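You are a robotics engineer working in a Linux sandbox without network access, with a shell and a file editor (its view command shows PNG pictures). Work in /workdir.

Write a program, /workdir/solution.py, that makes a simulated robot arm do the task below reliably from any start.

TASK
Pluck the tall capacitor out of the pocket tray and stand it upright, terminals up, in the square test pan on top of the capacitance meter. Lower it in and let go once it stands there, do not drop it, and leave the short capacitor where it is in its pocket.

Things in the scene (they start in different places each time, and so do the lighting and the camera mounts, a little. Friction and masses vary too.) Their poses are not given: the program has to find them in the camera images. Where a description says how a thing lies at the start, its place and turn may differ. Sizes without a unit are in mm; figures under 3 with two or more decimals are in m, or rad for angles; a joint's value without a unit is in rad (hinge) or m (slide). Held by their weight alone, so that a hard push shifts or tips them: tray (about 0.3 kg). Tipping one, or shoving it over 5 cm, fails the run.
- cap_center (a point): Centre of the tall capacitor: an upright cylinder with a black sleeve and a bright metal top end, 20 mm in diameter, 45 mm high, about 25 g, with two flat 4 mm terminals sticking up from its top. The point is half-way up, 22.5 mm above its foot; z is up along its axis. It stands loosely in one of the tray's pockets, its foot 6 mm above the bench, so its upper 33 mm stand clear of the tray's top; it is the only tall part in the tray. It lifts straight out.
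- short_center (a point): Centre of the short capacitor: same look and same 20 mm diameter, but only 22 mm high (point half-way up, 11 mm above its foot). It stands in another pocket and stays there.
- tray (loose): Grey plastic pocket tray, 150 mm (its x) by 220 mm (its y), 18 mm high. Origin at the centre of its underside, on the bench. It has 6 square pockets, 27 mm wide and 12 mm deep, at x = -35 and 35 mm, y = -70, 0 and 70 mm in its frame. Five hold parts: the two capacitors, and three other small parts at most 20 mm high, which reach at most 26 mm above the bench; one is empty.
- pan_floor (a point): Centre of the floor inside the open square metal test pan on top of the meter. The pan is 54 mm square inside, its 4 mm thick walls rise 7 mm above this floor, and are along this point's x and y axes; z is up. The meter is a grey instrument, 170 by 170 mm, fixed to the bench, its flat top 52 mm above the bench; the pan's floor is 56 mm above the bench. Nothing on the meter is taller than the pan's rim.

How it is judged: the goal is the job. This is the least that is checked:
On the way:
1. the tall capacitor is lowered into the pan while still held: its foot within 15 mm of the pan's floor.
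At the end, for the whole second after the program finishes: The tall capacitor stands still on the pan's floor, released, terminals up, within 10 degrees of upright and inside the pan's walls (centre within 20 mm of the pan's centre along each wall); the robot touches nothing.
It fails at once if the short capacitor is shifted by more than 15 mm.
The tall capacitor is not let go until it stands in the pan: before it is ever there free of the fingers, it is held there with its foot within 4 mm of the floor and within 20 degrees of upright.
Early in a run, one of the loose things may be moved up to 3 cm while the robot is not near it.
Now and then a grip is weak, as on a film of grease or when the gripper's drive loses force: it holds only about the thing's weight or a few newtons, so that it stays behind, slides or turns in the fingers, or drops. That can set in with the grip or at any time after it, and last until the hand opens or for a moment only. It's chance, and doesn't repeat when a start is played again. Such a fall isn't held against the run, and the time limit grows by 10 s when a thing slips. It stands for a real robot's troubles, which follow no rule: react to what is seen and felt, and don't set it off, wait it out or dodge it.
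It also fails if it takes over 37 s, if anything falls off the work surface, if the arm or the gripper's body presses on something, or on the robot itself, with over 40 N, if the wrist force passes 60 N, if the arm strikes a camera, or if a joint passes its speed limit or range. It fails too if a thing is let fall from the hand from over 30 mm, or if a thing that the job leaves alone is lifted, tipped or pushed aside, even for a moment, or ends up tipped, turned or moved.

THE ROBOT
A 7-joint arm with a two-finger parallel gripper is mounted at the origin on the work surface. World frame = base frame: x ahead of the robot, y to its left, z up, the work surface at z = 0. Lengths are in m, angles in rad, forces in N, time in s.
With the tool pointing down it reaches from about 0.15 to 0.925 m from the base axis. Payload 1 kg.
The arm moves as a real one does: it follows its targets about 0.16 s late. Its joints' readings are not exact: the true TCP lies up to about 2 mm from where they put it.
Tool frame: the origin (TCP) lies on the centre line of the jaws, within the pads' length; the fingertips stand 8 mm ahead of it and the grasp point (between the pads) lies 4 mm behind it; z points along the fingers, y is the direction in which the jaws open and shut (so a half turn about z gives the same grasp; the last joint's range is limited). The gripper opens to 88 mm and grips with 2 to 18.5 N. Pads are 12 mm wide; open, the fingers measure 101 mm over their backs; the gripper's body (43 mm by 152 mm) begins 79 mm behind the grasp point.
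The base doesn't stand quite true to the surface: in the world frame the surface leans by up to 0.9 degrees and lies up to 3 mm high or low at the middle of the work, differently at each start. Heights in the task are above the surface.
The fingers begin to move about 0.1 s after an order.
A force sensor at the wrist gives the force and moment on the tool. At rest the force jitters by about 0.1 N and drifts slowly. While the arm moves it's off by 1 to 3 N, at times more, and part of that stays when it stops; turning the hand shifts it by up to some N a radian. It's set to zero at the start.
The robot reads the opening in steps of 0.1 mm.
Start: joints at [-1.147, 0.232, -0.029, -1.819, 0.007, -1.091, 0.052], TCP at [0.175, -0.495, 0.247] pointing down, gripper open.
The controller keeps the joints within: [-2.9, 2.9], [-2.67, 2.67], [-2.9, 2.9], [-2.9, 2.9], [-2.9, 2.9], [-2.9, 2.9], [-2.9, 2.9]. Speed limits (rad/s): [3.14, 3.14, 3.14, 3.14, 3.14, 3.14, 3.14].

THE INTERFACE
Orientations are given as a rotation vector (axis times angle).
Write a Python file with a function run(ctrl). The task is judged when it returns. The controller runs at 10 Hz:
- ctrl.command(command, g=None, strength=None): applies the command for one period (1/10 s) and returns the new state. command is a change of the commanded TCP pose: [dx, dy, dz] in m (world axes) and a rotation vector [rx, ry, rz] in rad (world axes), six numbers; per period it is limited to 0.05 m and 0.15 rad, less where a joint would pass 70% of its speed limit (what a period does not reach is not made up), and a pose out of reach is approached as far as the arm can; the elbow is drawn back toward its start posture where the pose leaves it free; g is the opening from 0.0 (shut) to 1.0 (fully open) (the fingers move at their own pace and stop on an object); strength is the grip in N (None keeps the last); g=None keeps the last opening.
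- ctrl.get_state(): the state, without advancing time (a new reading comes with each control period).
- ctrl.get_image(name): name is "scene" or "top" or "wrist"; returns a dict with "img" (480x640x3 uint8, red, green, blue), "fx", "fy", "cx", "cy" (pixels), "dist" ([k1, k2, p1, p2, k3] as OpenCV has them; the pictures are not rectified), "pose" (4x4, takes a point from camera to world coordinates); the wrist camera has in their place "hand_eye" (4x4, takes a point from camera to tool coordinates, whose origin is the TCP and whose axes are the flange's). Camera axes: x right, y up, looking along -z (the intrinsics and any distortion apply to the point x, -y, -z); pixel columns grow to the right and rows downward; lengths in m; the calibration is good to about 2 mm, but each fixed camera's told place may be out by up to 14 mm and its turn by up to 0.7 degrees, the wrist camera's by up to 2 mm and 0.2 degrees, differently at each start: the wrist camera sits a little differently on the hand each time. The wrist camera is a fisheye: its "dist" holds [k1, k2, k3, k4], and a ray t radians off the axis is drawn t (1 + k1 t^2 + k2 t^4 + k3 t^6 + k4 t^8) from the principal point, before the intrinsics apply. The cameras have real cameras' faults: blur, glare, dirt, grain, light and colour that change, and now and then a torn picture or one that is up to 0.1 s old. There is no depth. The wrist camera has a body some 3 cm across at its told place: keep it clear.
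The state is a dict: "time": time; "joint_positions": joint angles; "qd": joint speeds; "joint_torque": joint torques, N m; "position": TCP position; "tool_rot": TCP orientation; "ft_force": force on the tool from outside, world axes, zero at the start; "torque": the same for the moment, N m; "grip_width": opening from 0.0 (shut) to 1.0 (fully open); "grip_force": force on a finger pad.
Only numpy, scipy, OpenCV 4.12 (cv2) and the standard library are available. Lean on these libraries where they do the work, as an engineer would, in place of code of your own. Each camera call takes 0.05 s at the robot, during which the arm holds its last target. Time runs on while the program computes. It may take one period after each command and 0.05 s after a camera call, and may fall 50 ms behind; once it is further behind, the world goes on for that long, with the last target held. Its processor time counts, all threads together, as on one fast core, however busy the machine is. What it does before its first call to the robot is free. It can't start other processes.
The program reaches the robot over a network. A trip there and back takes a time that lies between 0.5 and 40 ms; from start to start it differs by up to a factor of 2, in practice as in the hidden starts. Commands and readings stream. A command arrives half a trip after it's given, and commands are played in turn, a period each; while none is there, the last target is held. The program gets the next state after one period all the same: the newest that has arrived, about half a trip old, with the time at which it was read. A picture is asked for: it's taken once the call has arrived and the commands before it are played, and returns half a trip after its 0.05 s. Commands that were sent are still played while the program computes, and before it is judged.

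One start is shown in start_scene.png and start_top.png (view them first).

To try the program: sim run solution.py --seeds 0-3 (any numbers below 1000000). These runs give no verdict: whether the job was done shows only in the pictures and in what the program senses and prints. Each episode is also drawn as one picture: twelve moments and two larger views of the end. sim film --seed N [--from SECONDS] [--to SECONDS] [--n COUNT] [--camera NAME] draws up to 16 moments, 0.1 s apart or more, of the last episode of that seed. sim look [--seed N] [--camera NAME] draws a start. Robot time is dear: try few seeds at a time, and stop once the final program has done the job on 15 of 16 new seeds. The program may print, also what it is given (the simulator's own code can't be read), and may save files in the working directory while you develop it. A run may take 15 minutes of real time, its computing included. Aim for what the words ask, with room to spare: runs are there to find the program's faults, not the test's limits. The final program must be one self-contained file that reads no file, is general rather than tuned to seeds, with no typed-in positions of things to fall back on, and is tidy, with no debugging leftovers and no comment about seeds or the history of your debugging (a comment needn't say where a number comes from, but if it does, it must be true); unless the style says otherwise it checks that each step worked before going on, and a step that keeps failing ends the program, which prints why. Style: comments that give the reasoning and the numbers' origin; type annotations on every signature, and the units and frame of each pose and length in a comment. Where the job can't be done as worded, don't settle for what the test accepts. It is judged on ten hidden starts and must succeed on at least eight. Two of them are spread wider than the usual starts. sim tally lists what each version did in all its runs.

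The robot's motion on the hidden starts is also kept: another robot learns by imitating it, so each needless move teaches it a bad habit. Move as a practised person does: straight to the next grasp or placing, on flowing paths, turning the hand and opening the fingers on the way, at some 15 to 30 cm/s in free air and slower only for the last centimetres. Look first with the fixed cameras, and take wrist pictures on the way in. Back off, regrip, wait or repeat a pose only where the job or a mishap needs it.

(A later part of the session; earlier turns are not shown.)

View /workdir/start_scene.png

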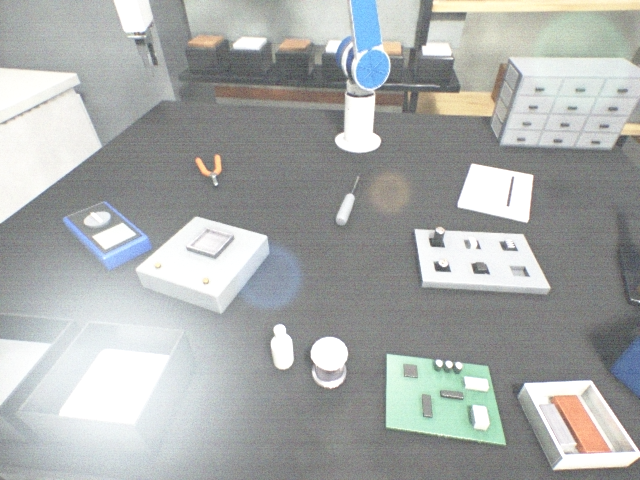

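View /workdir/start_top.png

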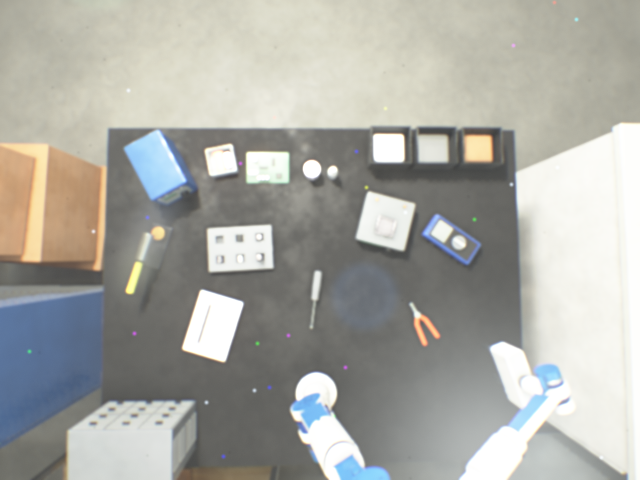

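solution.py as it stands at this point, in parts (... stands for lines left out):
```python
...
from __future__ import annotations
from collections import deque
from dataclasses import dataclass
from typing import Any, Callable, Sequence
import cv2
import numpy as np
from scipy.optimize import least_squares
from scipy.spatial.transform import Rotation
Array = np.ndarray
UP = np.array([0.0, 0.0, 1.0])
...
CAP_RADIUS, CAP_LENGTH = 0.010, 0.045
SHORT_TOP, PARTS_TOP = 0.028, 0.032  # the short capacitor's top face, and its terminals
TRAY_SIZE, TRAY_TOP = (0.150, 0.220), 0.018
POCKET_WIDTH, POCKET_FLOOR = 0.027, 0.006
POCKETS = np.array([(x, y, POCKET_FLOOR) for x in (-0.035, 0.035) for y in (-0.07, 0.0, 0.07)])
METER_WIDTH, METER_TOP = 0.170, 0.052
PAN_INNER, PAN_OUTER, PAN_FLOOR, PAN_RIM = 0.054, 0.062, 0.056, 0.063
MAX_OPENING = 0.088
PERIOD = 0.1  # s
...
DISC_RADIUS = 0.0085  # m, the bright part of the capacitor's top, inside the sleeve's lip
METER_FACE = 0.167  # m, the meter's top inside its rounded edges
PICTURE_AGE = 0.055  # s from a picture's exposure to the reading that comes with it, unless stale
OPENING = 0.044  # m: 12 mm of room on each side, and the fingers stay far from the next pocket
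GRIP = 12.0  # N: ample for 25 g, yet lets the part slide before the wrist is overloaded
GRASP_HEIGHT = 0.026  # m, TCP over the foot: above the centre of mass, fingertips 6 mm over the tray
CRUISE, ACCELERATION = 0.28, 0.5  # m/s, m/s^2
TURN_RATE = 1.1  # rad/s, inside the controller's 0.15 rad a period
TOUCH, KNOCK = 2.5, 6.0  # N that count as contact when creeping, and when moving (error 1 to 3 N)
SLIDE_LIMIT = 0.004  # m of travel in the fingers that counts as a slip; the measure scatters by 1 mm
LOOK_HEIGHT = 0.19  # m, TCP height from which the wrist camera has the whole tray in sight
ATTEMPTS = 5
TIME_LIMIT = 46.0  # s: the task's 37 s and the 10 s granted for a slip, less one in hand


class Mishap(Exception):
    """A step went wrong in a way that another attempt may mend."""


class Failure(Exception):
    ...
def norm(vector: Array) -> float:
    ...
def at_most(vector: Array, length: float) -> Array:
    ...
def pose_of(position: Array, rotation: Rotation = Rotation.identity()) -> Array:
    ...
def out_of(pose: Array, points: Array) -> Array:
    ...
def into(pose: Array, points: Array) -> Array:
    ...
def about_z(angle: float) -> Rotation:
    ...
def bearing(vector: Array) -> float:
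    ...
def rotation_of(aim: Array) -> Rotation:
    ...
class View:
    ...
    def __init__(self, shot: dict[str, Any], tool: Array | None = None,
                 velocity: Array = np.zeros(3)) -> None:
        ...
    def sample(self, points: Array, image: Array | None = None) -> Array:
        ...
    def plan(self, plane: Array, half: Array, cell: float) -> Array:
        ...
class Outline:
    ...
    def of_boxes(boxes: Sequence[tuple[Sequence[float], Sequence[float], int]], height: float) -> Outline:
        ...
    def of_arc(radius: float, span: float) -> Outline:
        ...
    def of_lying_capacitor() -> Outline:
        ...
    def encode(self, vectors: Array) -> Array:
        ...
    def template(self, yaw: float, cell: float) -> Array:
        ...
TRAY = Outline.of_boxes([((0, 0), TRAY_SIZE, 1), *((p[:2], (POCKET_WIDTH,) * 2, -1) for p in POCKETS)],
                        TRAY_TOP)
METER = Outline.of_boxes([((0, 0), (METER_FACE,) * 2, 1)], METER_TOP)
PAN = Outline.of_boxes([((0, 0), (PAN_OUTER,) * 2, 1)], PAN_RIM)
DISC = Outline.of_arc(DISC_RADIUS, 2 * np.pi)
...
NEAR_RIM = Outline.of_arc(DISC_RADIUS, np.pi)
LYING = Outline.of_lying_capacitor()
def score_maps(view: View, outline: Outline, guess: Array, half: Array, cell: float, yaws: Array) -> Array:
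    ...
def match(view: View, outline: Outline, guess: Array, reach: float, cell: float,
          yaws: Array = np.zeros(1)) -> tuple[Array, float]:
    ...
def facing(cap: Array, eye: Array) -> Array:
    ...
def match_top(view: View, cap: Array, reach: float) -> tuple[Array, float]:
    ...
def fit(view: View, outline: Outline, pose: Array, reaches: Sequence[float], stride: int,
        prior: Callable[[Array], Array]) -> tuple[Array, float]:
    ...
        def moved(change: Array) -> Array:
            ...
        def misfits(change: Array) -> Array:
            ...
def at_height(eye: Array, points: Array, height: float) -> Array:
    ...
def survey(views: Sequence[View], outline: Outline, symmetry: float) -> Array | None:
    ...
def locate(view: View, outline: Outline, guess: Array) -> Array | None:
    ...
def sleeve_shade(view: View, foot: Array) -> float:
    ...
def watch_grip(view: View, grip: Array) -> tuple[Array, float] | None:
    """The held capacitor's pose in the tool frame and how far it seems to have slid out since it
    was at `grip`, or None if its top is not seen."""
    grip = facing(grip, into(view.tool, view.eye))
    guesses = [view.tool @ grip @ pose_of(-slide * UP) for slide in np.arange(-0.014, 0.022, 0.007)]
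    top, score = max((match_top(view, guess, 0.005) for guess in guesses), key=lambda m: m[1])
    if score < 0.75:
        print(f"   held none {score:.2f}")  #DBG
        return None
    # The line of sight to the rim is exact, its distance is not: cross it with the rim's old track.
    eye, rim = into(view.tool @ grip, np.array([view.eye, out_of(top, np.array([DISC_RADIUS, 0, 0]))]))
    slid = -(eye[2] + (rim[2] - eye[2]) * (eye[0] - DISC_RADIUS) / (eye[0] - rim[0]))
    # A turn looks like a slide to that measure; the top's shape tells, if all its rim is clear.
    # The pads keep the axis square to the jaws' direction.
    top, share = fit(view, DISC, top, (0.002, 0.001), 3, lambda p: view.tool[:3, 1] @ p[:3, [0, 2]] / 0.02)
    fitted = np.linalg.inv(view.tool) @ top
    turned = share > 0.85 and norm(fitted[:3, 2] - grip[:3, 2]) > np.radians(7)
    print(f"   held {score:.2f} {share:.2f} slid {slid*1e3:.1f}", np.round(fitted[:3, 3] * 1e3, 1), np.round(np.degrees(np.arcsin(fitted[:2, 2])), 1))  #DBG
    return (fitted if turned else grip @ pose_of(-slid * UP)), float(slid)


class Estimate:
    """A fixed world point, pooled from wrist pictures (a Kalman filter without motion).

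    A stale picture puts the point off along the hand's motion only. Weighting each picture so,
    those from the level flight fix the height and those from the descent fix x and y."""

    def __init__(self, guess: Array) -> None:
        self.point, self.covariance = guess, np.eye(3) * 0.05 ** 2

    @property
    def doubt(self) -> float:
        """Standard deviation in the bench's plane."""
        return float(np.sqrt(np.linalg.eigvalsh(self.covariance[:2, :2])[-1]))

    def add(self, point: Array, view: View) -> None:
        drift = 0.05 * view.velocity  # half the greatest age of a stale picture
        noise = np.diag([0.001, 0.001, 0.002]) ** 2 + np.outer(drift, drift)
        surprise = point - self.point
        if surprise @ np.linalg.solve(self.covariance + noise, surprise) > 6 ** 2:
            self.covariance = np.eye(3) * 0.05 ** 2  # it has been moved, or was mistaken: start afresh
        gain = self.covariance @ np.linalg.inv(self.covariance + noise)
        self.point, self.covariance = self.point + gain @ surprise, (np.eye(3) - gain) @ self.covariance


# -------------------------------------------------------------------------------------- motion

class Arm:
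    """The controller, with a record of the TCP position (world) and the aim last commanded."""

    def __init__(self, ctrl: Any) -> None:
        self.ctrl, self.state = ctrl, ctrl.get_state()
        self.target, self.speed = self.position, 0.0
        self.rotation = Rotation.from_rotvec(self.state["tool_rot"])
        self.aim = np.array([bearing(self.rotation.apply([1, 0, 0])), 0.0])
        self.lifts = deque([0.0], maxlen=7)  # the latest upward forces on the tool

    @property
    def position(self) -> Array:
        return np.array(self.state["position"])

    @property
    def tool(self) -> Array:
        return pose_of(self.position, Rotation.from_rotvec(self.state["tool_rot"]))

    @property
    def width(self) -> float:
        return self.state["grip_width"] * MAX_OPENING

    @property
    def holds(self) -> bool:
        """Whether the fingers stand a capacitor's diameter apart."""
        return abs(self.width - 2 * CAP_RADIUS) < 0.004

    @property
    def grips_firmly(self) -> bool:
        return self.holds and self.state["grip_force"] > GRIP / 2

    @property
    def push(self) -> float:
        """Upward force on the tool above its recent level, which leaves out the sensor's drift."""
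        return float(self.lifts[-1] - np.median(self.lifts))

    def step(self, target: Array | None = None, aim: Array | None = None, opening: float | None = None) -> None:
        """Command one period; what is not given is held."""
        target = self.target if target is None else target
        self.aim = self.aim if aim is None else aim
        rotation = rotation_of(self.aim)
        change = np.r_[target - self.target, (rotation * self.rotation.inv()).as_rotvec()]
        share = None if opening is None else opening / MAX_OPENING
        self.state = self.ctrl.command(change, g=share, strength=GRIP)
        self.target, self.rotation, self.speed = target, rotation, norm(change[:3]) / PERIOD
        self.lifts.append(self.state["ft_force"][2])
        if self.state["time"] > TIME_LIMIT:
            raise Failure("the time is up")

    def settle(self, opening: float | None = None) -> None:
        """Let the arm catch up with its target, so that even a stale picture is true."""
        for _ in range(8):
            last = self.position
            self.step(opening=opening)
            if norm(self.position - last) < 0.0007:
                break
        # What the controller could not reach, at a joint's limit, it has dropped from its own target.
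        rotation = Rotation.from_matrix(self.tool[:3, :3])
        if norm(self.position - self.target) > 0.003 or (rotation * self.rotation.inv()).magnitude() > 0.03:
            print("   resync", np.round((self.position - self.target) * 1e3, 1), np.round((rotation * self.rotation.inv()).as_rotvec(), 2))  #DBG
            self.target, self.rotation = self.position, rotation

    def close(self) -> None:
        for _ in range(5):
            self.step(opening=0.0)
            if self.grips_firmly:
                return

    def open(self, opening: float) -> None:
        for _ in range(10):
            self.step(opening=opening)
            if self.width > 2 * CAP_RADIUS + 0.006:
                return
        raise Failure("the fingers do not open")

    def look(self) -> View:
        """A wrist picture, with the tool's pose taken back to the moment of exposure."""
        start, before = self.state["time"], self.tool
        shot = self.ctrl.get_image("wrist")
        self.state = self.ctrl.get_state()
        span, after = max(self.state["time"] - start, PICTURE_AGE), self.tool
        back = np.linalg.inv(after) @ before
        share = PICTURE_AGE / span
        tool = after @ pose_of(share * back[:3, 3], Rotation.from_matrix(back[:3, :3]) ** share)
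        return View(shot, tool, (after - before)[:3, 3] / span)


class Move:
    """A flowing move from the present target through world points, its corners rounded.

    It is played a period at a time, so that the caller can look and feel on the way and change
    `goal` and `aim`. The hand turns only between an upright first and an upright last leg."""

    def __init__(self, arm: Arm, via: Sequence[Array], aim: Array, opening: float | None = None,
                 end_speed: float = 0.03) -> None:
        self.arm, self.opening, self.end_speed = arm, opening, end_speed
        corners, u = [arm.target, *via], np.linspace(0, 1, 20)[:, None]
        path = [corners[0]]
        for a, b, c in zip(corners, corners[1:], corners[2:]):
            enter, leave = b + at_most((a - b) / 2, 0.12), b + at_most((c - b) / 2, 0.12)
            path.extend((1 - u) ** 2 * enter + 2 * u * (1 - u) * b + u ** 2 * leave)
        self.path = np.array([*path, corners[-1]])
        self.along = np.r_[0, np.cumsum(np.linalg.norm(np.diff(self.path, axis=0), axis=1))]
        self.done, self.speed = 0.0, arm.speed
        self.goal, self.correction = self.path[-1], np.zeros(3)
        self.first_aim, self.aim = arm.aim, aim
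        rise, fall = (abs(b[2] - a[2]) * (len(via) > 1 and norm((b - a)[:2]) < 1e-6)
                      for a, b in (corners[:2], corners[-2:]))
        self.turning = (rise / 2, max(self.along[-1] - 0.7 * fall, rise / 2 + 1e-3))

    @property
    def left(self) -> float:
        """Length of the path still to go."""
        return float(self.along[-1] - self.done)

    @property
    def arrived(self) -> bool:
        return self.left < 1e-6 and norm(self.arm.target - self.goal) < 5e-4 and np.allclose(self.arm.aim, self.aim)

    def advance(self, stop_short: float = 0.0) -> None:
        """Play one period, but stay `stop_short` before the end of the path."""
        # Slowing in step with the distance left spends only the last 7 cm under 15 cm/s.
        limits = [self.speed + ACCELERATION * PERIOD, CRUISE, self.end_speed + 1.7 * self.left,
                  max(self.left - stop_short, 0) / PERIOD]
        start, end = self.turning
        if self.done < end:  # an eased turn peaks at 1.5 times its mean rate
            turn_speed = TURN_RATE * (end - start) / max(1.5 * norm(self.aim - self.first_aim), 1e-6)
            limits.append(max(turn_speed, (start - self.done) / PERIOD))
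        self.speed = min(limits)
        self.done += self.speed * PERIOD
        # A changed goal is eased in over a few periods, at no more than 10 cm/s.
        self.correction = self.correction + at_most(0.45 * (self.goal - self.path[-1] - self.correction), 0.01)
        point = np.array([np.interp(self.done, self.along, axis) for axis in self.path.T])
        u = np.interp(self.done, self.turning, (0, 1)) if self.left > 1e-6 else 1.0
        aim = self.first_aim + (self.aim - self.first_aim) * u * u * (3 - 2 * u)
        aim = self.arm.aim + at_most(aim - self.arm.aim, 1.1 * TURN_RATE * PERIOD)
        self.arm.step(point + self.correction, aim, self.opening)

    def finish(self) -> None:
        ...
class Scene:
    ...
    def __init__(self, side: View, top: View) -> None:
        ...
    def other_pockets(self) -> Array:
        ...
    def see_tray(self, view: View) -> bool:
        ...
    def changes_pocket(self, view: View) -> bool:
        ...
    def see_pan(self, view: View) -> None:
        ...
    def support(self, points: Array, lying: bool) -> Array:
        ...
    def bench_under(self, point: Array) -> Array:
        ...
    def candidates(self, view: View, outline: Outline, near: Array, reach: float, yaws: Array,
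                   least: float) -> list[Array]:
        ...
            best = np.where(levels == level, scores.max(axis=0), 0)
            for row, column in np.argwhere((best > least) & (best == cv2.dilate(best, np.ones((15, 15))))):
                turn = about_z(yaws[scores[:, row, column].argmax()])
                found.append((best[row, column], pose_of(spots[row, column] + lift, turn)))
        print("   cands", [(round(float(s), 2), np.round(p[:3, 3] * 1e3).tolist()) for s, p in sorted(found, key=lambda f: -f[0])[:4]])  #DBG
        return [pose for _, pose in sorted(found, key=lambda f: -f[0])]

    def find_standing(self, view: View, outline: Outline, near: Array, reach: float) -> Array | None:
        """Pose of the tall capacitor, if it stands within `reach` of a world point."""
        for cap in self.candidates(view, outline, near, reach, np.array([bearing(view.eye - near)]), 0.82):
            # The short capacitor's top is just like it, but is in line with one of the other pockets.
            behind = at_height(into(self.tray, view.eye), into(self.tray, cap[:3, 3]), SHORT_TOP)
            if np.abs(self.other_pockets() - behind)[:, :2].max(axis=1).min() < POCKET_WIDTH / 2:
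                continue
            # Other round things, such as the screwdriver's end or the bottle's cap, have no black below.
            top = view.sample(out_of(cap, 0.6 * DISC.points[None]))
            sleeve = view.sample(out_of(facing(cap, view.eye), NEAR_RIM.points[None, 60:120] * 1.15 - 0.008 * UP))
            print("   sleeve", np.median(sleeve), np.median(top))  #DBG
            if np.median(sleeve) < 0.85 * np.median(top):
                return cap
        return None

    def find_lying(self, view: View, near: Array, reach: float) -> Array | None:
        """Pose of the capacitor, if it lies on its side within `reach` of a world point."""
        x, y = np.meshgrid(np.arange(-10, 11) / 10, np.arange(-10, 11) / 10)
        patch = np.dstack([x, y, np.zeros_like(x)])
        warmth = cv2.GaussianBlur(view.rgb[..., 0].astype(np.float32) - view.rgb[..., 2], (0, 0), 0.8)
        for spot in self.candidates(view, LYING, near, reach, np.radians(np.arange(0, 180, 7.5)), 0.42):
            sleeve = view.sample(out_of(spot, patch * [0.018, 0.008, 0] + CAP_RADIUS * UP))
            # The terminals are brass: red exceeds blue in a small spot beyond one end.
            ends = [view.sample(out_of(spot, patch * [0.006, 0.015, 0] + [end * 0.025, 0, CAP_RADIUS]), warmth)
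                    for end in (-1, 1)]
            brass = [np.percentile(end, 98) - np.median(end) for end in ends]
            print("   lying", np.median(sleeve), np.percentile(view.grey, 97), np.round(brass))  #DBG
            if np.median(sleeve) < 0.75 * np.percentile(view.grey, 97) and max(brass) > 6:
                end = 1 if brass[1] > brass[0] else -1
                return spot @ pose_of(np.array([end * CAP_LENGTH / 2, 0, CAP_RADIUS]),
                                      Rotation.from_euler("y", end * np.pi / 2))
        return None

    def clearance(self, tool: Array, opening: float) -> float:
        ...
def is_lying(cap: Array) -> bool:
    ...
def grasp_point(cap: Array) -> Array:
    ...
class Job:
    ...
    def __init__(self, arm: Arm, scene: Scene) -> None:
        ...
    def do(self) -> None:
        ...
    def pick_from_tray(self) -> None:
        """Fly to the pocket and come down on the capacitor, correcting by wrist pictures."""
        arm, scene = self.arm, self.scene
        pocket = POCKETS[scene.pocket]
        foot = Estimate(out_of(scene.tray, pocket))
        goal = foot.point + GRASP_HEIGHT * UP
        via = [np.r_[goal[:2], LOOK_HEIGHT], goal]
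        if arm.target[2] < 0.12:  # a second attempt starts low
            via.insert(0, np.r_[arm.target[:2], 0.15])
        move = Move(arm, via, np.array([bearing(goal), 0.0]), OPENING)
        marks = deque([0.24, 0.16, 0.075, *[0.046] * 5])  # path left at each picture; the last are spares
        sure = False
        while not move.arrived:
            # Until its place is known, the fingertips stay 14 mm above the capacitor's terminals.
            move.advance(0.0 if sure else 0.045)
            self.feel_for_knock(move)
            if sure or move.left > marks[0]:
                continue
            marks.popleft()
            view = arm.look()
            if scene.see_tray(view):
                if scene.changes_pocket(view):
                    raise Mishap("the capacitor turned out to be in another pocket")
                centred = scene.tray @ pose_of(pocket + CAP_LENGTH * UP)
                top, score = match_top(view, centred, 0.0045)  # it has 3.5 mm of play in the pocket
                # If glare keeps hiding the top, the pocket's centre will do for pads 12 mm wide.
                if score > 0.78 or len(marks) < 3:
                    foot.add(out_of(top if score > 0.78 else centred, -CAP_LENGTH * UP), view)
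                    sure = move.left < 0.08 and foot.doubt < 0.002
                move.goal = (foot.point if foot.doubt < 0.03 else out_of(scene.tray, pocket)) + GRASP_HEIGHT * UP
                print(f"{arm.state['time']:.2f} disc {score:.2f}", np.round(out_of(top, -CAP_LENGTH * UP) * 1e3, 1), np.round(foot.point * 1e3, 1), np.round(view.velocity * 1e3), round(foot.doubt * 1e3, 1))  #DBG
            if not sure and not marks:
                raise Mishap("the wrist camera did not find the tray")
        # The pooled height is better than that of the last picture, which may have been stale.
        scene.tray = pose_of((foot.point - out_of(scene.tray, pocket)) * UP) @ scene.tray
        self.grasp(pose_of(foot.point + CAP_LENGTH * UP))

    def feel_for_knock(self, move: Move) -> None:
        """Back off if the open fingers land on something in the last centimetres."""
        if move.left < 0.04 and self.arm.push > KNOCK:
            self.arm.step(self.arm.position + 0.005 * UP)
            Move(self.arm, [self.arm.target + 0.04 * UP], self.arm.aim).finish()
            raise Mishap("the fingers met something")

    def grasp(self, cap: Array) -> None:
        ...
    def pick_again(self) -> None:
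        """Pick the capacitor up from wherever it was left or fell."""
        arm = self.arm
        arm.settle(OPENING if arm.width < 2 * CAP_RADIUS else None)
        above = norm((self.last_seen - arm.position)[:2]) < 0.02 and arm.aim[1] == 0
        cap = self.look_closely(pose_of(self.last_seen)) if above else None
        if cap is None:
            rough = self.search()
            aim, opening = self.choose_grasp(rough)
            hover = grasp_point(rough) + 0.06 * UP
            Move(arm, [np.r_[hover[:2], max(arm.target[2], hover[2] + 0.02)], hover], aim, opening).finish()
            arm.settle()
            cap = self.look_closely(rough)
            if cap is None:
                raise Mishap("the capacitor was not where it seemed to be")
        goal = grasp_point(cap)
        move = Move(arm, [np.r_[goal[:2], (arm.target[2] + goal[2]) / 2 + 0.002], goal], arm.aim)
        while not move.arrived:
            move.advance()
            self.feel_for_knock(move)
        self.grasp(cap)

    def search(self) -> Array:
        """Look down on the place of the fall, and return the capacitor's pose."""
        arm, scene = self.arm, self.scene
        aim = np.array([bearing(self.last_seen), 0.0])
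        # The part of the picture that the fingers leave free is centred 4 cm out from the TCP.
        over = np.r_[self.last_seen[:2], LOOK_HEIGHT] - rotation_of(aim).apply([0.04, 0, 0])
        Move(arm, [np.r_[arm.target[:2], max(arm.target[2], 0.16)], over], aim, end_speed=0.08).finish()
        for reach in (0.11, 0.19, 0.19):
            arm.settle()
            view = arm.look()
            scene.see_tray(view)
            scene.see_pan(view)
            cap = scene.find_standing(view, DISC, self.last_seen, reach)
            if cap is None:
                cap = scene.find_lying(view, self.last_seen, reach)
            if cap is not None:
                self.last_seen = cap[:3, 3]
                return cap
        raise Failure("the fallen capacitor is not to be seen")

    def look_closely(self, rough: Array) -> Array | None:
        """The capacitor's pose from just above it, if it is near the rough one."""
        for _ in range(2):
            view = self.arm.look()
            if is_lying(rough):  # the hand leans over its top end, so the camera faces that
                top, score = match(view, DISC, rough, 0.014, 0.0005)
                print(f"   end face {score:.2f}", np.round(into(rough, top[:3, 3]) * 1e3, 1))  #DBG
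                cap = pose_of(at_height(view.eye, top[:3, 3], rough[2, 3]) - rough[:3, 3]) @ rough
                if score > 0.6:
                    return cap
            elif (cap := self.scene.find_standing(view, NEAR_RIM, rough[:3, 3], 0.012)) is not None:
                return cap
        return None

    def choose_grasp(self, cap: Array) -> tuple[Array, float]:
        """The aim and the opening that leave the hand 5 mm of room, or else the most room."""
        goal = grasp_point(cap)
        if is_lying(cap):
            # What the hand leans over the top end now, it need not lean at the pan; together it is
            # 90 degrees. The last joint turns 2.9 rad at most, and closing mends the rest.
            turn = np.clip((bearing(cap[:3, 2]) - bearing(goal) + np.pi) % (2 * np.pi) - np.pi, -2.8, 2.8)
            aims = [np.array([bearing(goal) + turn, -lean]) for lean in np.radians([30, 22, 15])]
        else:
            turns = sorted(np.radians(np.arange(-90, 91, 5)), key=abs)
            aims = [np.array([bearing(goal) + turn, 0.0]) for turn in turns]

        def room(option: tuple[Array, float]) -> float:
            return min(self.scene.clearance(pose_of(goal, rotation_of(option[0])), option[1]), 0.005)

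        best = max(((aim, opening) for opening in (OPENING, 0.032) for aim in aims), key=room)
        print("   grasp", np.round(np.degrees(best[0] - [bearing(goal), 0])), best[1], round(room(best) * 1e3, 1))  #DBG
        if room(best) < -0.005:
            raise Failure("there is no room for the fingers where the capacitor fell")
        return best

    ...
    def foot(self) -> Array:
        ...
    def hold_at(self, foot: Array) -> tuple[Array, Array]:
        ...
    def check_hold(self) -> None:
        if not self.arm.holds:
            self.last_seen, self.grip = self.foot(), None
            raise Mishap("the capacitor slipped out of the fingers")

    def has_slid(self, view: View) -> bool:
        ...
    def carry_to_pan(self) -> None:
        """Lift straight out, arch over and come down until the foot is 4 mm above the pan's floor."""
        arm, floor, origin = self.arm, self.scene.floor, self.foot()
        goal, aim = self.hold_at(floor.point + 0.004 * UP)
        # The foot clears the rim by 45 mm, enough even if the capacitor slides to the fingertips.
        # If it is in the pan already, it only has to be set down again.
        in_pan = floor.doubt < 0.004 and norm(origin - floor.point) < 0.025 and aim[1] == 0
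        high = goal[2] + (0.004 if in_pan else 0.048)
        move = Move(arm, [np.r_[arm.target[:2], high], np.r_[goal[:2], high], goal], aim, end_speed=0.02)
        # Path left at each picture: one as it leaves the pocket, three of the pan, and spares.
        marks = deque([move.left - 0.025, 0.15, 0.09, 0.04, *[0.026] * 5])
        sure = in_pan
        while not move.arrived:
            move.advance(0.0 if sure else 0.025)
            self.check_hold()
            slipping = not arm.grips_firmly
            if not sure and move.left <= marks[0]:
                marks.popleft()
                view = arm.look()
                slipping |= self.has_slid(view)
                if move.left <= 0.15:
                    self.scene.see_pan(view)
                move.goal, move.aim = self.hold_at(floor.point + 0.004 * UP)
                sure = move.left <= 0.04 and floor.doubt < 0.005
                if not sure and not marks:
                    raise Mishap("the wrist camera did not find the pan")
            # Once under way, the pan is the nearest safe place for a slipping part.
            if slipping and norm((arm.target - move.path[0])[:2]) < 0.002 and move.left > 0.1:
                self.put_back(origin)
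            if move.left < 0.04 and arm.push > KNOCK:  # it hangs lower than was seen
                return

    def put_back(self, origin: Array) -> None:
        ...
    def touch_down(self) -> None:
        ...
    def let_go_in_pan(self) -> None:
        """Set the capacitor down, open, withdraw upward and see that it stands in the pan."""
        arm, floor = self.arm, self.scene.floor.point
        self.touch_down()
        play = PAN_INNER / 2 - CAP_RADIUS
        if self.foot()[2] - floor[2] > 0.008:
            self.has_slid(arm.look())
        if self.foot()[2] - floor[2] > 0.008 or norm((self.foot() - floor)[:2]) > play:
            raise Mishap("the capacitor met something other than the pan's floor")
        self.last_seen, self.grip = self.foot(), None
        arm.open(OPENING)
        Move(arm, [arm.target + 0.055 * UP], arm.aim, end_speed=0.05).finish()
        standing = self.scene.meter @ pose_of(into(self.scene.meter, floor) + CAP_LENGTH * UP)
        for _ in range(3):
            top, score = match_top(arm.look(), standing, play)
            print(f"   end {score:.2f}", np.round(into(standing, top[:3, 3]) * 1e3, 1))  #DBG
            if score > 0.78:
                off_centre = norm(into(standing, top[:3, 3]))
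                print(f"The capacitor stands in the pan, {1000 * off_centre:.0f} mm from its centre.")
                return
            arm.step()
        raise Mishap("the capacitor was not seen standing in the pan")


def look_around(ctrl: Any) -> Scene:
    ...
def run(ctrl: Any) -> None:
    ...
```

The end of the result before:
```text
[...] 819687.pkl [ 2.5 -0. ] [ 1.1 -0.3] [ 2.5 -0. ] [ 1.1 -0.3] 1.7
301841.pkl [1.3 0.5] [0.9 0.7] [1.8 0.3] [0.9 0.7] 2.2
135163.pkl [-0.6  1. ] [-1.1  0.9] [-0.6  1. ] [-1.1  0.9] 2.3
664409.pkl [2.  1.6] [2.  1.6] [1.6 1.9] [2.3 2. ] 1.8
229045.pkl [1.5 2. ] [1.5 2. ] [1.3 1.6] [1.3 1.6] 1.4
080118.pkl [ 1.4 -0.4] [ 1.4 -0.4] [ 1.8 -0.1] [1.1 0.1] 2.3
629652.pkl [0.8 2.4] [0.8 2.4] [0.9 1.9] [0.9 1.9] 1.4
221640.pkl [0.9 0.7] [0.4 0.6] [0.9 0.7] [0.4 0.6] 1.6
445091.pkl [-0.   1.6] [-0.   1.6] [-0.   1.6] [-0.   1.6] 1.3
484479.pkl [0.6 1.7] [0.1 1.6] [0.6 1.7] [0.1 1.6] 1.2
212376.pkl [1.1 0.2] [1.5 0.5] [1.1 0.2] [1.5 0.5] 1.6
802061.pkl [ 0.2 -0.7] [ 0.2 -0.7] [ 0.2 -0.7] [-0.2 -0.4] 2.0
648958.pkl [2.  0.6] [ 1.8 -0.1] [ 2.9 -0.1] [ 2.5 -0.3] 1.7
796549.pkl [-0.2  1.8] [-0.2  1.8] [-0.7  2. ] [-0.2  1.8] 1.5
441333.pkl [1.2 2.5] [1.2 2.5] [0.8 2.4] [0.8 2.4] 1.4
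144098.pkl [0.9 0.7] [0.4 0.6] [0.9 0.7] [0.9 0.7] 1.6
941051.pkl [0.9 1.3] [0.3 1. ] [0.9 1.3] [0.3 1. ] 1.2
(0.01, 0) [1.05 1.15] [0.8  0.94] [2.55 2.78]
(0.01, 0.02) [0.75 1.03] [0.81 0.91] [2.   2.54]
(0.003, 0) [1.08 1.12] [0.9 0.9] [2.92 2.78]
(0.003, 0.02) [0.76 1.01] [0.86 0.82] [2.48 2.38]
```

```bash
cd /workdir; cp solution.py dev/master.py; cat > dev/ed.py <<'E'
s=open('dev/master.py').read()
def rep(a,b):
    global s
    assert s.count(a)==1,(s.count(a),a)
    s=s.replace(a,b)
def between(a,b,new):
    global s
    i=s.index(a); j=s.index(b,i); s=s[:i]+new+s[j:]
def save():
    open('dev/master.py','w').write(s)
    open('solution.py','w').write(''.join(l for l in s.splitlines(True) if '#DBG' not in l))
E
python3 - <<'E'
exec(open('dev/ed.py').read())
rep('''        noise = np.diag([0.001, 0.001, 0.002]) ** 2 + np.outer(drift, drift)
''','''        aside = 0.001 + 0.02 * norm(view.velocity[:2])  # in level flight the hand also turns
        noise = np.diag([aside, aside, 0.002]) ** 2 + np.outer(drift, drift)
''')
between("        pocket = POCKETS[scene.pocket]\n","    def feel_for_knock",'''        centred = pose_of(POCKETS[scene.pocket] + CAP_LENGTH * UP)  # the capacitor in the tray's frame
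        top = Estimate((scene.tray @ centred)[:3, 3])
        goal = grasp_point(pose_of(top.point))
        via = [np.r_[goal[:2], LOOK_HEIGHT], goal]
        if arm.target[2] < 0.12:  # a second attempt starts low
            via.insert(0, np.r_[arm.target[:2], 0.15])
        move = Move(arm, via, np.array([bearing(goal), 0.0]), OPENING)
        marks = deque([0.24, 0.16, 0.075, *[0.046] * 5])  # path left at each picture; the last are spares
        sure = False
        while not move.arrived:
            # Until the hand is known to be over it, the fingertips stay 14 mm above the terminals.
            move.advance(0.0 if sure and move.off_course < 0.005 else 0.045)
            self.feel_for_knock(move)
            if sure or move.left > marks[0]:
                continue
            marks.popleft()
            view = arm.look()
            if scene.see_tray(view):
                if scene.changes_pocket(view):
                    raise Mishap("the capacitor turned out to be in another pocket")
                expected = scene.tray @ centred
                cap, score = match_top(view, expected, 0.0045)  # it has 3.5 mm of play in the pocket
                # If glare keeps hiding the top, the pocket's centre will do for pads 12 mm wide.
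                if score > TOP_SCORE or len(marks) < 3:
                    top.add((cap if score > TOP_SCORE else expected)[:3, 3], view)
                    sure = move.left < 0.08 and top.doubt < 0.003
                move.goal = grasp_point(pose_of(top.point if top.doubt < 0.03 else expected[:3, 3]))
                print(f"{arm.state['time']:.2f} disc {score:.2f}", np.round(cap[:3, 3] * 1e3, 1), np.round(top.point * 1e3, 1), np.round(view.velocity * 1e3), round(top.doubt * 1e3, 1), 'survey off', np.round((scene.tray - scene.surveyed_tray)[:2, 3] * 1e3), round(np.degrees(bearing(scene.tray[:, 0]) - bearing(scene.surveyed_tray[:, 0]))))  #DBG
            if not sure and not marks:
                raise Mishap("the wrist camera did not find the tray")
        # The pooled height is better than that of the last picture, which may have been stale.
        scene.tray = pose_of((top.point - (scene.tray @ centred)[:3, 3]) * UP) @ scene.tray
        self.grasp(pose_of(top.point))

''')
rep('''ATTEMPTS = 5
''','''TOP_SCORE = 0.78  # in trial pictures the top's near rim scored 0.84 or more where it was clear
ATTEMPTS = 5
''')
rep("    if score < 0.75:\n","    if score < TOP_SCORE:\n")
rep("            if score > 0.78:\n","            if score > TOP_SCORE:\n")
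rep('''    @property
    def arrived(self)''','''    @property
    def off_course(self) -> float:
        """How much of a change of goal is still to be made up, in the bench's plane."""
        return norm((self.goal - self.path[-1] - self.correction)[:2])

    @property
    def arrived(self)''')
rep('''        self.speed = min(limits)
''','''        self.speed = min(limits)
''')
between("    def find_standing(","    def find_lying",'''    def standing_tops(self, view: View, outline: Outline, near: Array, reach: float) -> list[Array]:
        """Poses, best first, of round tops that a standing capacitor within `reach` of a point could have."""
        tops = []
        for cap in self.candidates(view, outline, near, reach, np.array([bearing(view.eye - near)]), TOP_SCORE):
            # The short capacitor's top is just like it, but is in line with one of the other pockets.
            behind = at_height(into(self.tray, view.eye), into(self.tray, cap[:3, 3]), SHORT_TOP)
            if np.abs(self.other_pockets() - behind)[:, :2].max(axis=1).min() > 0.009:
                tops.append(cap)
        return tops

    def find_standing(self, view: View, near: Array, reach: float) -> Array | None:
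        """Pose of the tall capacitor, if it stands within `reach` of a world point."""
        for cap in self.standing_tops(view, DISC, near, reach):
            # Other round things, such as the screwdriver's end or the bottle's cap, have no black below.
            top = view.sample(out_of(cap, 0.6 * DISC.points[None]))
            sleeve = view.sample(out_of(facing(cap, view.eye), 1.15 * NEAR_RIM.points[None] - 0.008 * UP))
            print("   sleeve", np.percentile(sleeve, 30), np.median(top))  #DBG
            if np.percentile(sleeve, 30) < 0.85 * np.median(top):
                return cap
        return None

''')
rep("scene.find_standing(view, DISC, self.last_seen, reach)","scene.find_standing(view, self.last_seen, reach)")
between("                top, score = match(view, DISC, rough, 0.014","    def choose_grasp",'''                top, score = match_top(view, rough, 0.014)
                print(f"   end face {score:.2f}", np.round(into(rough, top[:3, 3]) * 1e3, 1))  #DBG
                if score > TOP_SCORE:
                    return pose_of(at_height(view.eye, top[:3, 3], rough[2, 3]) - rough[:3, 3]) @ rough
            elif tops := self.scene.standing_tops(view, NEAR_RIM, rough[:3, 3], 0.01):
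                return tops[0]
        return None

''')
rep('''        if not self.arm.holds:
            self.last_seen, self.grip = self.foot(), None
''','''        """If the fingers have closed on nothing, keep them from coming down on the capacitor."""
        arm = self.arm
        if not arm.holds:
            self.last_seen, self.grip = self.foot(), None
            arm.step(np.r_[arm.target[:2], arm.position[2] + 0.005], opening=OPENING)
''')
rep("        arm.settle(OPENING if arm.width < 2 * CAP_RADIUS else None)\n","        arm.settle()\n")
rep('''    def settle(self, opening: float | None = None) -> None:''','''    def settle(self) -> None:''')
rep('''            self.step(opening=opening)
            if norm(self.position - last)''','''            self.step()
            if norm(self.position - last)''')
rep('''        in_pan = floor.doubt < 0.004 and norm(origin - floor.point) < 0.025 and aim[1] == 0
''','''        far = norm((origin - floor.point)[:2]) > PAN_OUTER / 2 + CAP_RADIUS
        in_pan = floor.doubt < 0.005 and norm(origin - floor.point) < 0.025 and aim[1] == 0
''')
rep("if slipping and norm((arm.target - move.path[0])[:2]) < 0.002 and move.left > 0.1:","if slipping and far and norm((arm.target - move.path[0])[:2]) < 0.002:")
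rep("move.advance(0.0 if sure else 0.025)","move.advance(0.0 if sure and move.off_course < 0.008 else 0.025)")
save()
E
cat dev/master.py dev/rec_tail.py > dev/run.py; sim run dev/run.py --seeds 30-41 > dev/out1.txt; grep -v -e drawn -e locate -e "  survey" -e "printed" dev/out1.txt | cut -c1-170
```

```text
seed 30: ran (11.81 s, 0.47 s of it while the program computed)
  peaks (forces smoothed over 0.04 s; joint_speed as a share of its limit): {'wrist_N': 8.97, 'joint_speed': 0.15}
       shades [ 61. 131. 164. 206. 228. 255.]
    3.25 disc 0.99 [584.8 178.8  49.3] [584.2 177.5  49.4] [146. 236. -20.] 14.7 survey off [ 4. 20.] 1
    3.61 disc 0.98 [582.  165.3  48. ] [580.9 168.   49.1] [136. 255. -95.] 9.1 survey off [-0.  6.] -1
    4.08 disc 0.99 [582.  166.   46.6] [581.7 166.   49.2] [   9.   13. -182.] 1.3 survey off [-0.  5.] -1
       held 0.99 0.80 slid 3.7 [  2.5   0.5 -18.3] [-3.  -0.7]
       held 0.99 0.73 slid -0.0 [  1.1   0.5 -15.8] [ 0.1 -0.1]
       held 0.98 0.95 slid 0.0 [  2.8   0.3 -19.3] [1.6 3.7]
       held 0.98 0.97 slid 0.0 [  2.4   0.4 -18.4] [2.  3.6]
       pan 0.99 [-20.  -0.  56.] [ 543.5 -243.    56. ] [ 543.7 -243.    56. ] 10.9
       held 0.98 0.87 slid -0.6 [  2.6   0.5 -18.6] [0.5 0.2]
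       pan 0.76 [-20.  -0.  56.] [ 544.  -242.4   55.5] [ 543.9 -242.3   55.8] 5.2
       held 0.99 0.80 slid -0.0 [  1.5   0.5 -16.9] [3.4 0.4]
       pan 0.73 [-20.  -0.  56.] [ 543.6 -243.5   54.9] [ 543.8 -243.1   55.6] 2.1
       touch 8.6 [ 1.  -1.  -2.7]
       end 0.99 [ 2. -1. -0.]
    The capacitor stands in the pan, 2 mm from its centre.
    data/r_1799222075352887210.pkl
seed 31: ran (9.97 s, 0.41 s of it while the program computed)
  peaks (forces smoothed over 0.04 s; joint_speed as a share of its limit): {'wrist_N': 11.2, 'joint_speed': 0.12}
       shades [ 41. 168. 224. 225. 249. 255.]
    1.98 disc 0.99 [ 532.2 -276.5   50.8] [ 532.9 -276.    50.7] [235. 145. -37.] 14.6 survey off [-8. -6.] 1
    2.34 disc 0.98 [ 532.9 -275.    50. ] [ 532.4 -275.7   50.6] [ 198.  115. -117.] 7.7 survey off [-8. -6.] 2
    2.80 disc 1.00 [ 535.5 -272.9   37.4] [ 534.7 -273.8   49.5] [  12.   12. -185.] 1.4 survey off [-6. -4.] 2
       held 0.99 1.00 slid -0.9 [  0.6   2.1 -19.7] [-1. -0.]
       held 0.99 1.00 slid 0.0 [  0.1   2.  -18.9] [-0.1 -0.1]
       held 0.99 0.98 slid 0.0 [  1.8   1.9 -21.8] [-0.7 -1.1]
       pan 0.95 [-19.   1.  56.] [597.1  69.4  60.2] [597.3  68.3  60.2] 14.7
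       held 0.99 1.00 slid -0.0 [  1.4   1.9 -21.2] [-0.6 -0.8]
       pan 0.99 [-20.   0.  56.] [599.6  51.3  58.1] [597.7  59.7  59.1] 9.5
       held 0.99 0.97 slid 0.0 [  0.9   1.9 -20.4] [ 0.2 -1.5]
       pan 0.80 [-20.   0.  56.] [599.8  52.5  57.8] [599.   52.9  58.7] 4.3
       touch 9.8 [ 0.8 -0.4 -0.8]
       end 0.99 [ 1.5 -1.5 -0. ]
    The capacitor stands in the pan, 2 mm from its centre.
    data/r_1799222072547667115.pkl
seed 32: ran (10.49 s, 0.4 s of it while the program computed)
  peaks (forces smoothed over 0.04 s; joint_speed as a share of its limit): {'wrist_N': 11.37, 'joint_speed': 0.13}
       shades [ 37. 131. 152. 222. 234. 252.]
    2.66 disc 0.99 [603.4 -58.2  55.1] [603.5 -57.9  55. ] [173. 184. -27.] 13.5 survey off [  8. -13.] 4
    3.02 disc 0.99 [614.9 -47.7  48.4] [606.8 -54.4  54.1] [ 177.  148. -121.] 7.2 survey off [19. -4.] 5
    3.37 disc 0.99 [607.5 -53.5  39.5] [604.4 -55.7  53.9] [  43.   29. -169.] 2.2 survey off [ 12. -10.] 4
       held 0.99 0.93 slid -0.0 [ -0.2   0.  -17. ] [ 0.9 -0.6]
       held 0.99 0.88 slid 0.0 [ -0.4   0.1 -16.8] [ 1.8 -1.3]
       held 0.98 0.90 slid 0.7 [  2.9  -0.1 -22.2] [-3.  0.]
       pan 0.99 [-20.   0.  56.] [470.6 272.1  57.9] [470.6 273.2  57.8] 14.7
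       held 0.98 0.78 slid 0.7 [  1.   -0.  -19.3] [ 0.9 -1.4]
       pan 1.00 [-20.   0.  56.] [468.9 273.1  57.6] [469.6 272.9  57.7] 7.7
       held 0.99 0.65 slid 0.7 [ -0.    0.  -16.4] [-5.9 -0.4]
       pan 0.85 [-20.   0.  56.] [468.5 273.8  57.2] [469.  273.2  57.6] 4.2
       touch 10.0 [ 0.8 -0.2  0.2]
       end 0.99 [ 0.5 -0.5  0. ]
    The capacitor stands in the pan, 1 mm from its centre.
    data/r_1799222072749829143.pkl
seed 33: ran (10.11 s, 0.65 s of it while the program computed)
  peaks (forces smoothed over 0.04 s; joint_speed as a share of its limit): {'wrist_N': 7.95, 'joint_speed': 0.15}
       shades [ 43. 150. 165. 177. 183. 246.]
    1.52 disc 0.99 [ 399.9 -343.    50.6] [ 399.2 -343.3   50.7] [217. 161. -56.] 14.3 survey off [11.  4.] 5
    1.88 disc 0.99 [ 393.2 -351.6   53.3] [ 396.1 -347.8   51.6] [ 223.  136. -125.] 8.9 survey off [ 5. -7.] 3
    2.34 disc 1.00 [ 394.2 -351.1   53.6] [ 394.3 -350.8   52.3] [  21.   16. -189.] 1.6 survey off [ 5. -6.] 3
       held 1.00 1.00 slid -0.1 [  0.6   0.2 -18.5] [ 1.8 -0.1]
       held 1.00 1.00 slid 0.7 [  0.5   0.3 -18.3] [2.6 0.1]
       held 0.99 1.00 slid 0.9 [  0.7   0.2 -18.4] [0.6 0.3]
       pan 0.99 [-22.   0.  56.] [447.8 187.   54. ] [448.  186.2  54. ] 14.7
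       held 0.96 0.87 slid 1.1 [  1.    0.2 -18.8] [-1.6 -0.3]
       pan 0.97 [-22.   0.  56.] [448.7 175.1  54.8] [448.  180.3  54.2] 9.0
       held 0.97 0.95 slid 0.9 [  0.4   0.2 -18. ] [1.2 0.4]
       pan 0.89 [-22.   0.  56.] [449.2 180.8  53.1] [448.8 179.9  54. ] 4.4
       touch 8.0 [0.8 0.1 0.8]
       end 0.99 [-1. -1.  0.]
    The capacitor stands in the pan, 1 mm from its centre.
    data/r_1799222073476910186.pkl
seed 34: ran (13.12 s, 0.4 s of it while the program computed)
  peaks (forces smoothed over 0.04 s; joint_speed as a share of its limit): {'wrist_N': 9.76, 'joint_speed': 0.18}
       shades [ 50.  85. 132. 193. 202. 253.]
    3.67 disc 0.99 [464.2 384.3  49.8] [463.9 383.3  49.8] [ 87. 265. -17.] 14.8 survey off [-1. 10.] -4
    4.03 disc 0.99 [465.1 386.6  50.7] [465.  386.8  50. ] [ 77. 276. -89.] 9.1 survey off [-0. 12.] -4
    4.49 disc 1.00 [465.3 389.6  34.3] [463.8 386.3  49.6] [  20.   42. -177.] 2.0 survey off [ 0. 14.] -4
       held 0.99 0.83 slid 2.7 [  2.5  -0.5 -20. ] [ 0.5 -0.3]
       held 0.99 0.80 slid 0.0 [  2.3  -0.4 -19.6] [1.6 0.4]
       held 0.99 0.95 slid -0.9 [  3.1  -0.6 -21.2] [3.5 5.5]
       pan 0.99 [-19.  -0.  56.] [ 563.8 -256.8   53.1] [ 564.3 -257.6   53.1] 14.7
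       held 0.99 1.00 slid -0.9 [  1.6  -0.5 -18.4] [3.6 1.2]
       pan 0.99 [-20.  -1.  56.] [ 562.1 -263.8   52.4] [ 563.2 -260.7   52.9] 8.1
       held 0.99 0.95 slid -0.9 [  1.5  -0.5 -17.9] [1.7 1.1]
       pan 0.92 [-20.  -1.  56.] [ 563.9 -260.4   52.3] [ 563.6 -260.1   52.8] 4.4
       held 0.99 0.95 slid -0.9 [  1.1  -0.5 -17.3] [2.5 1.5]
       touch 9.4 [ 1.7 -1.7 -3.6]
       end 0.99 [ 3. -2. -0.]
    The capacitor stands in the pan, 4 mm from its centre.
    data/r_1799222097675663700.pkl
seed 35: ran (10.81 s, 0.85 s of it while the program computed)
  peaks (forces smoothed over 0.04 s; joint_speed as a share of its limit): {'wrist_N': 5.66, 'joint_speed': 0.13}
       shades [ 74. 159. 179. 217. 246. 253.]
    2.30 disc 0.97 [ 563.  -219.2   46. ] [ 561.8 -220.2   46.2] [228. 154. -35.] 14.6 survey off [12. 24.] 3
    2.71 disc 0.95 [ 550.1 -239.    48.5] [ 554.1 -230.5   46.9] [ 222.  178. -120.] 8.9 survey off [-4.  2.] 0
    3.17 disc 0.96 [ 551.1 -237.8   47.5] [ 551.1 -237.6   48. ] [   4.    4. -182.] 1.1 survey off [-4.  1.] 0
       held 0.94 0.48 slid 1.1 [  3.4   0.7 -24.2] [33.5  0. ]
       held 0.93 0.47 slid 0.2 [  3.6   0.7 -24.5] [37.5  0.1]
       held 0.89 0.45 slid 0.2 [  4.5   0.6 -25.5] [ 4.5 -3. ]
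       pan 0.96 [-20.   1.  56.] [588.  156.2  57.4] [588.3 156.5  57.3] 14.8
       held 0.98 0.93 slid 0.2 [  3.9   0.6 -24. ] [ 0.9 -1.9]
       pan 0.99 [-20.   1.  56.] [587.9 157.3  56.9] [588.1 156.8  57.1] 8.3
       held 0.99 0.77 slid 6.6 [  2.9   0.7 -16.3] [ 3.  -2.4]
    The capacitor has moved 7 mm in the fingers.
       pan 0.75 [-20.   1.  56.] [588.1 159.4  56.1] [588.  158.1  56.9] 4.1
       touch 5.7 [ 0.9 -0.5 -2.2]
       end 0.91 [ 0.5 -1.   0. ]
    The capacitor stands in the pan, 1 mm from its centre.
    data/r_1799222096113402226.pkl
seed 36: ran (10.93 s, 0.38 s of it while the program computed)
  peaks (forces smoothed over 0.04 s; joint_speed as a share of its limit): {'wrist_N': 11.07, 'joint_speed': 0.15}
       shades [ 68. 103. 163. 189. 237. 254.]
       votes {1: 0.6412894964218139, 2: 0.2125021159648895}
    3.04 disc 0.99 [539.7 149.3  51.2] [539.7 149.4  51.1] [140. 243. -21.] 14.8 survey off [-0.  1.] 1
       votes {1: 1.2400588870048521, 2: 0.006175971031188887}
    3.41 disc 0.99 [544.4 159.1  47.5] [541.  152.6  50.5] [127. 216. -96.] 8.2 survey off [ 4. 11.] 1
       votes {1: 1.8448304057121274, 2: 0.037164777517318615}
    3.87 disc 0.99 [541.1 151.4  45.1] [540.7 150.7  50.6] [  14.   26. -182.] 1.6 survey off [-0.  2.] 1
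       held 0.99 0.70 slid -0.9 [  1.    1.2 -20.1] [-0.2  1.9]
       held 0.99 0.77 slid -0.1 [  0.6   1.  -18.8] [-2.5  4.9]
       held 0.99 0.98 slid -0.0 [  1.3   1.1 -20.8] [2.4 0.9]
       pan 0.99 [-21.  -1.  56.] [ 548.3 -185.2   57.2] [ 548.6 -184.9   57.2] 14.8
       held 0.99 1.00 slid 0.0 [  1.3   1.  -20.9] [2.6 1.2]
       pan 0.99 [-20.   1.  56.] [ 547.7 -187.1   55.9] [ 548.2 -185.6   56.6] 8.9
       held 0.99 0.78 slid 0.0 [  0.5   1.2 -19.2] [ 2.3 -1.8]
       pan 0.87 [-20.   1.  56.] [ 547.8 -188.2   56.3] [ 547.9 -187.2   56.5] 4.8
       touch 11.0 [ 1.3 -1.1  0.5]
       end 0.99 [ 0.  -1.5  0. ]
    The capacitor stands in the pan, 2 mm from its centre.
    data/r_1799222095841091884.pkl
seed 37: ran (10.57 s, 0.4 s of it while the program computed)
  peaks (forces smoothed over 0.04 s; joint_speed as a share of its limit): {'wrist_N': 8.92, 'joint_speed': 0.13}
       shades [ 36.  95. 139. 198. 202. 249.]
    2.17 disc 0.96 [ 545.3 -200.2   54.3] [ 545.9 -199.8   54.2] [216. 171. -34.] 14.6 survey off [-7. -5.] 1
    2.53 disc 0.99 [ 550.6 -197.9   48.9] [ 544.5 -201.9   53.6] [ 178.  142. -109.] 7.7 survey off [-3. -3.] 1
    2.90 disc 0.98 [ 540.3 -206.4   51.4] [ 540.  -206.5   54.6] [  33.   30. -199.] 2.0 survey off [-11. -13.] 0
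       held 0.99 0.90 slid 4.6 [  1.1  -0.5 -15.8] [1.4 0.4]
       held 0.99 0.95 slid -0.0 [  1.   -0.4 -15.6] [1.1 0.1]
       held 0.99 0.82 slid 0.0 [  2.4  -0.4 -17.7] [-2.4 -0.6]
       pan 0.76 [-24.  -1.  56.] [446.2 146.2  58.9] [446.6 146.4  58.9] 14.8
       held 0.99 0.93 slid -0.0 [  1.6  -0.4 -16.5] [ 1.2 -0.6]
       pan 0.94 [-20.   1.  56.] [440.3 152.7  51.5] [444.2 148.2  55.2] 8.8
       held 0.99 0.65 slid 0.0 [  1.   -0.3 -14.5] [-5.6 -0.7]
       pan 0.69 [-20.   1.  56.] [440.8 159.9  54.5] [442.  155.2  55.3] 5.2
       held 0.99 0.68 slid -0.0 [  1.3  -0.3 -14.8] [-7.8 -0.5]
       pan 0.76 [-20.   1.  56.] [440.6 154.6  50.4] [441.9 152.7  54.7] 2.8
       held 0.98 0.80 slid 0.9 [  1.1  -0.3 -13.9] [-2.7  0.8]
       touch 8.3 [ 1.8  0.1 -4.6]
       end 0.98 [ 0.5  1.5 -0. ]
    The capacitor stands in the pan, 2 mm from its centre.
    data/r_1799222099709418103.pkl
seed 38: ran (10.52 s, 0.62 s of it while the program computed)
  peaks (forces smoothed over 0.04 s; joint_speed as a share of its limit): {'wrist_N': 8.98, 'joint_speed': 0.15}
       shades [116. 170. 215. 225. 251. 254.]
       votes {0: -0.25058118253946304, 4: 0.7907634973526001}
    2.83 disc 0.99 [507.   62.   52.2] [507.   61.9  52.2] [129. 216. -24.] 13.4 survey off [-1.  0.] 3
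       votes {0: -0.10774549394845967, 4: 1.3874823331832886}
    3.19 disc 0.99 [506.9  62.   52.8] [507.3  62.5  52.3] [ 122.  210. -115.] 7.6 survey off [-1. -1.] 3
       votes {0: -0.08370473533868794, 4: 2.0548781633377073}
    3.54 disc 0.99 [511.1  69.   35.8] [509.4  65.7  51.1] [  20.   39. -176.] 2.0 survey off [3. 6.] 3
       held 0.99 0.70 slid -3.5 [ -1.1   0.7 -17.2] [-1.6  0.9]
       held 0.99 0.72 slid 0.0 [ -1.1   0.6 -16.8] [-3.8  2.6]
       held 0.99 0.88 slid 0.9 [ -1.7   0.7 -16.5] [ 1.9 -1.1]
       pan 0.75 [-19.   0.  56.] [ 496.5 -293.5   58. ] [ 496.9 -293.9   58. ] 14.7
       held 0.99 0.97 slid 0.9 [ -0.2   0.5 -19.1] [1.6 0.8]
       pan 0.98 [-19.   1.  56.] [ 496.1 -295.3   58.3] [ 496.4 -294.8   58.2] 8.1
       held 0.99 0.92 slid 0.9 [ -1.1   0.7 -17.7] [ 2.8 -0.9]
       pan 0.87 [-19.   1.  56.] [ 497.1 -294.4   59. ] [ 496.8 -295.    58.4] 4.7
       touch 9.2 [ 1.  -1.2  4.9]
       end 0.99 [-1.5  0.   0. ]
    The capacitor stands in the pan, 2 mm from its centre.
    data/r_1799222116871578787.pkl
seed 39: ran (15.79 s, 0.38 s of it while the program computed)
  peaks (forces smoothed over 0.04 s; joint_speed as a share of its limit): {'wrist_N': 10.66, 'joint_speed': 0.16}
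       shades [ 49. 143. 160. 206. 227. 246.]
    2.25 disc 0.99 [435.1 -73.9  49.6] [435.8 -72.9  49.5] [147. 234. -31.] 14.6 survey off [-10.  -7.] -1
    2.61 disc 0.99 [442.6 -50.6  35.2] [434.6 -68.7  47.7] [ 109.  185. -119.] 7.1 survey off [-3. 16.] 1
    2.98 disc 0.99 [435.6 -72.1  48.6] [435.3 -71.5  48.1] [  15.   55. -201.] 2.3 survey off [-10.  -6.] -1
       held 0.99 0.88 slid 0.0 [  1.5   1.5 -19.7] [2.7 1.2]
       held 0.99 0.88 slid -0.0 [  1.6   1.3 -19.6] [2.3 1.4]
    At 5.4 s the grip was slipping, so the capacitor was put back.
       cands [(0.99, [436.0, -74.0, 48.0])]
       held 0.99 0.92 slid -0.9 [  0.3   1.5 -20.1] [2.4 1.8]
       held 0.99 0.72 slid 2.5 [  1.    1.1 -18.2] [-3.3  5.4]
    At 7.3 s the grip was slipping, so the capacitor was put back.
       cands [(1.0, [433.0, -76.0, 48.0])]
       held 0.99 0.90 slid -0.1 [  0.3   1.5 -20. ] [2.7 2.9]
       held 0.99 0.92 slid 3.4 [ -0.3   1.7 -15. ] [3.7 5.3]
    At 9.2 s the grip was slipping, so the capacitor was put back.
       cands [(0.99, [433.0, -77.0, 48.0])]
       held 0.99 0.93 slid -0.1 [  0.7   1.6 -19.5] [2.9 2.6]
       held 0.99 0.77 slid -0.1 [  0.7   1.6 -19.4] [0.3 2.9]
       held 0.99 0.82 slid 0.0 [  1.8   1.7 -21.5] [ 2.5 -1.6]
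       pan 0.96 [-20.   6.  56.] [482.9 245.6  59.5] [483.4 246.   59.5] 14.8
       held 0.99 0.95 slid 0.0 [  1.6   1.6 -21.3] [0.7 0. ]
       pan 0.99 [-19.   0.  56.] [483.1 248.8  59.9] [483.4 247.7  59.7] 8.5
       held 0.99 0.68 slid 0.0 [  0.4   1.7 -19. ] [ 0. -0.]
       pan 0.93 [-19.   0.  56.] [483.9 249.3  59.3] [483.6 248.5  59.6] 4.9
       touch 9.6 [ 1.  -0.2 -2.4]
       end 0.99 [ 2.5 -0.  -0. ]
    The capacitor stands in the pan, 2 mm from its centre.
    data/r_1799222140774350949.pkl
seed 40: ran (10.33 s, 0.38 s of it while the program computed)
  peaks (forces smoothed over 0.04 s; joint_speed as a share of its limit): {'wrist_N': 7.15, 'joint_speed': 0.13}
       shades [ 86. 169. 204. 205. 209. 254.]
    1.96 disc 0.99 [ 523.7 -274.5   50.5] [ 523.4 -274.4   50.6] [227. 154. -45.] 14.5 survey off [ 9. -3.] 3
    2.22 disc 0.99 [ 522.  -275.9   52.5] [ 524.  -274.7   50.9] [226.  94. -99.] 8.6 survey off [ 7. -5.] 3
    2.67 disc 0.99 [ 524.8 -274.8   44.9] [ 523.9 -275.2   50.8] [  29.   16. -191.] 1.7 survey off [ 9. -4.] 3
       held 0.99 0.97 slid -0.9 [  0.7  -1.2 -20.5] [1.1 0.4]
       held 0.99 0.88 slid 0.0 [  0.9  -1.1 -20.7] [0.6 0.3]
       held 0.96 0.77 slid 0.0 [  1.4  -1.2 -21.8] [ 1.  -0.1]
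       pan 0.94 [-20.   0.  56.] [548.8 183.2  54.9] [549.  183.2  54.9] 14.8
       held 0.95 0.80 slid -0.0 [  1.4  -1.2 -21.7] [ 1.7 -0.2]
       pan 0.99 [-21.   0.  56.] [547.7 183.4  54. ] [548.2 182.7  54.5] 8.6
       held 0.98 0.62 slid 0.9 [  0.2  -1.1 -19.6] [ 5.8 -0.9]
       pan 0.87 [-21.   0.  56.] [547.6 184.8  54.2] [547.8 184.2  54.4] 4.1
       touch 6.6 [ 1.7 -0.  -1.2]
       end 0.98 [-0.  1. -0.]
    The capacitor stands in the pan, 1 mm from its centre.
    data/r_1799222118415447219.pkl
seed 41: ran (12.29 s, 0.38 s of it while the program computed)
  peaks (forces smoothed over 0.04 s; joint_speed as a share of its limit): {'wrist_N': 7.78, 'joint_speed': 0.15}
       shades [ 53. 112. 134. 209. 229. 254.]
    3.35 disc 0.99 [596.5 208.9  52.3] [596.2 208.7  52.4] [141. 240. -22.] 14.7 survey off [10. -1.] 1
    3.71 disc 0.99 [601.1 217.5  46.8] [596.2 209.2  51.7] [ 139.  220. -109.] 8.1 survey off [15.  6.] 1
    4.07 disc 1.00 [596.4 208.1  51.2] [596.2 208.1  51.8] [  34.   46. -191.] 2.3 survey off [ 9. -3.] 0
       held 0.99 0.83 slid 3.7 [  2.8   0.4 -18.9] [-0.  0.]
       held 0.99 0.87 slid 0.0 [  2.5   0.3 -18.4] [1.5 1.8]
       held 1.00 0.83 slid -0.0 [  2.    0.3 -17.6] [ 0.6 -0.1]
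       pan 0.98 [-19.   1.  56.] [ 616.7 -329.3   68.8] [ 616.8 -327.9   68.8] 14.7
       held 0.99 0.87 slid -0.4 [  3.    0.2 -19.2] [1.7 0.2]
       pan 0.99 [-19.  -1.  56.] [ 620.1 -313.8   63.7] [ 618.1 -325.7   66.9] 9.6
       held 0.99 0.77 slid -0.4 [  2.8   0.2 -19. ] [ 0.6 -1.1]
       pan 0.83 [-19.  -1.  56.] [ 620.9 -316.8   63.4] [ 620.  -316.1   65.6] 4.5
       held 0.99 0.77 slid -0.0 [  1.8   0.3 -17.3] [ 1.3 -0.6]
       touch 7.4 [ 1.2 -1.3 -5.2]
       end 0.99 [ 1. -1. -0.]
    The capacitor stands in the pan, 1 mm from its centre.
    data/r_1799222121559693389.pkl
12 run
```

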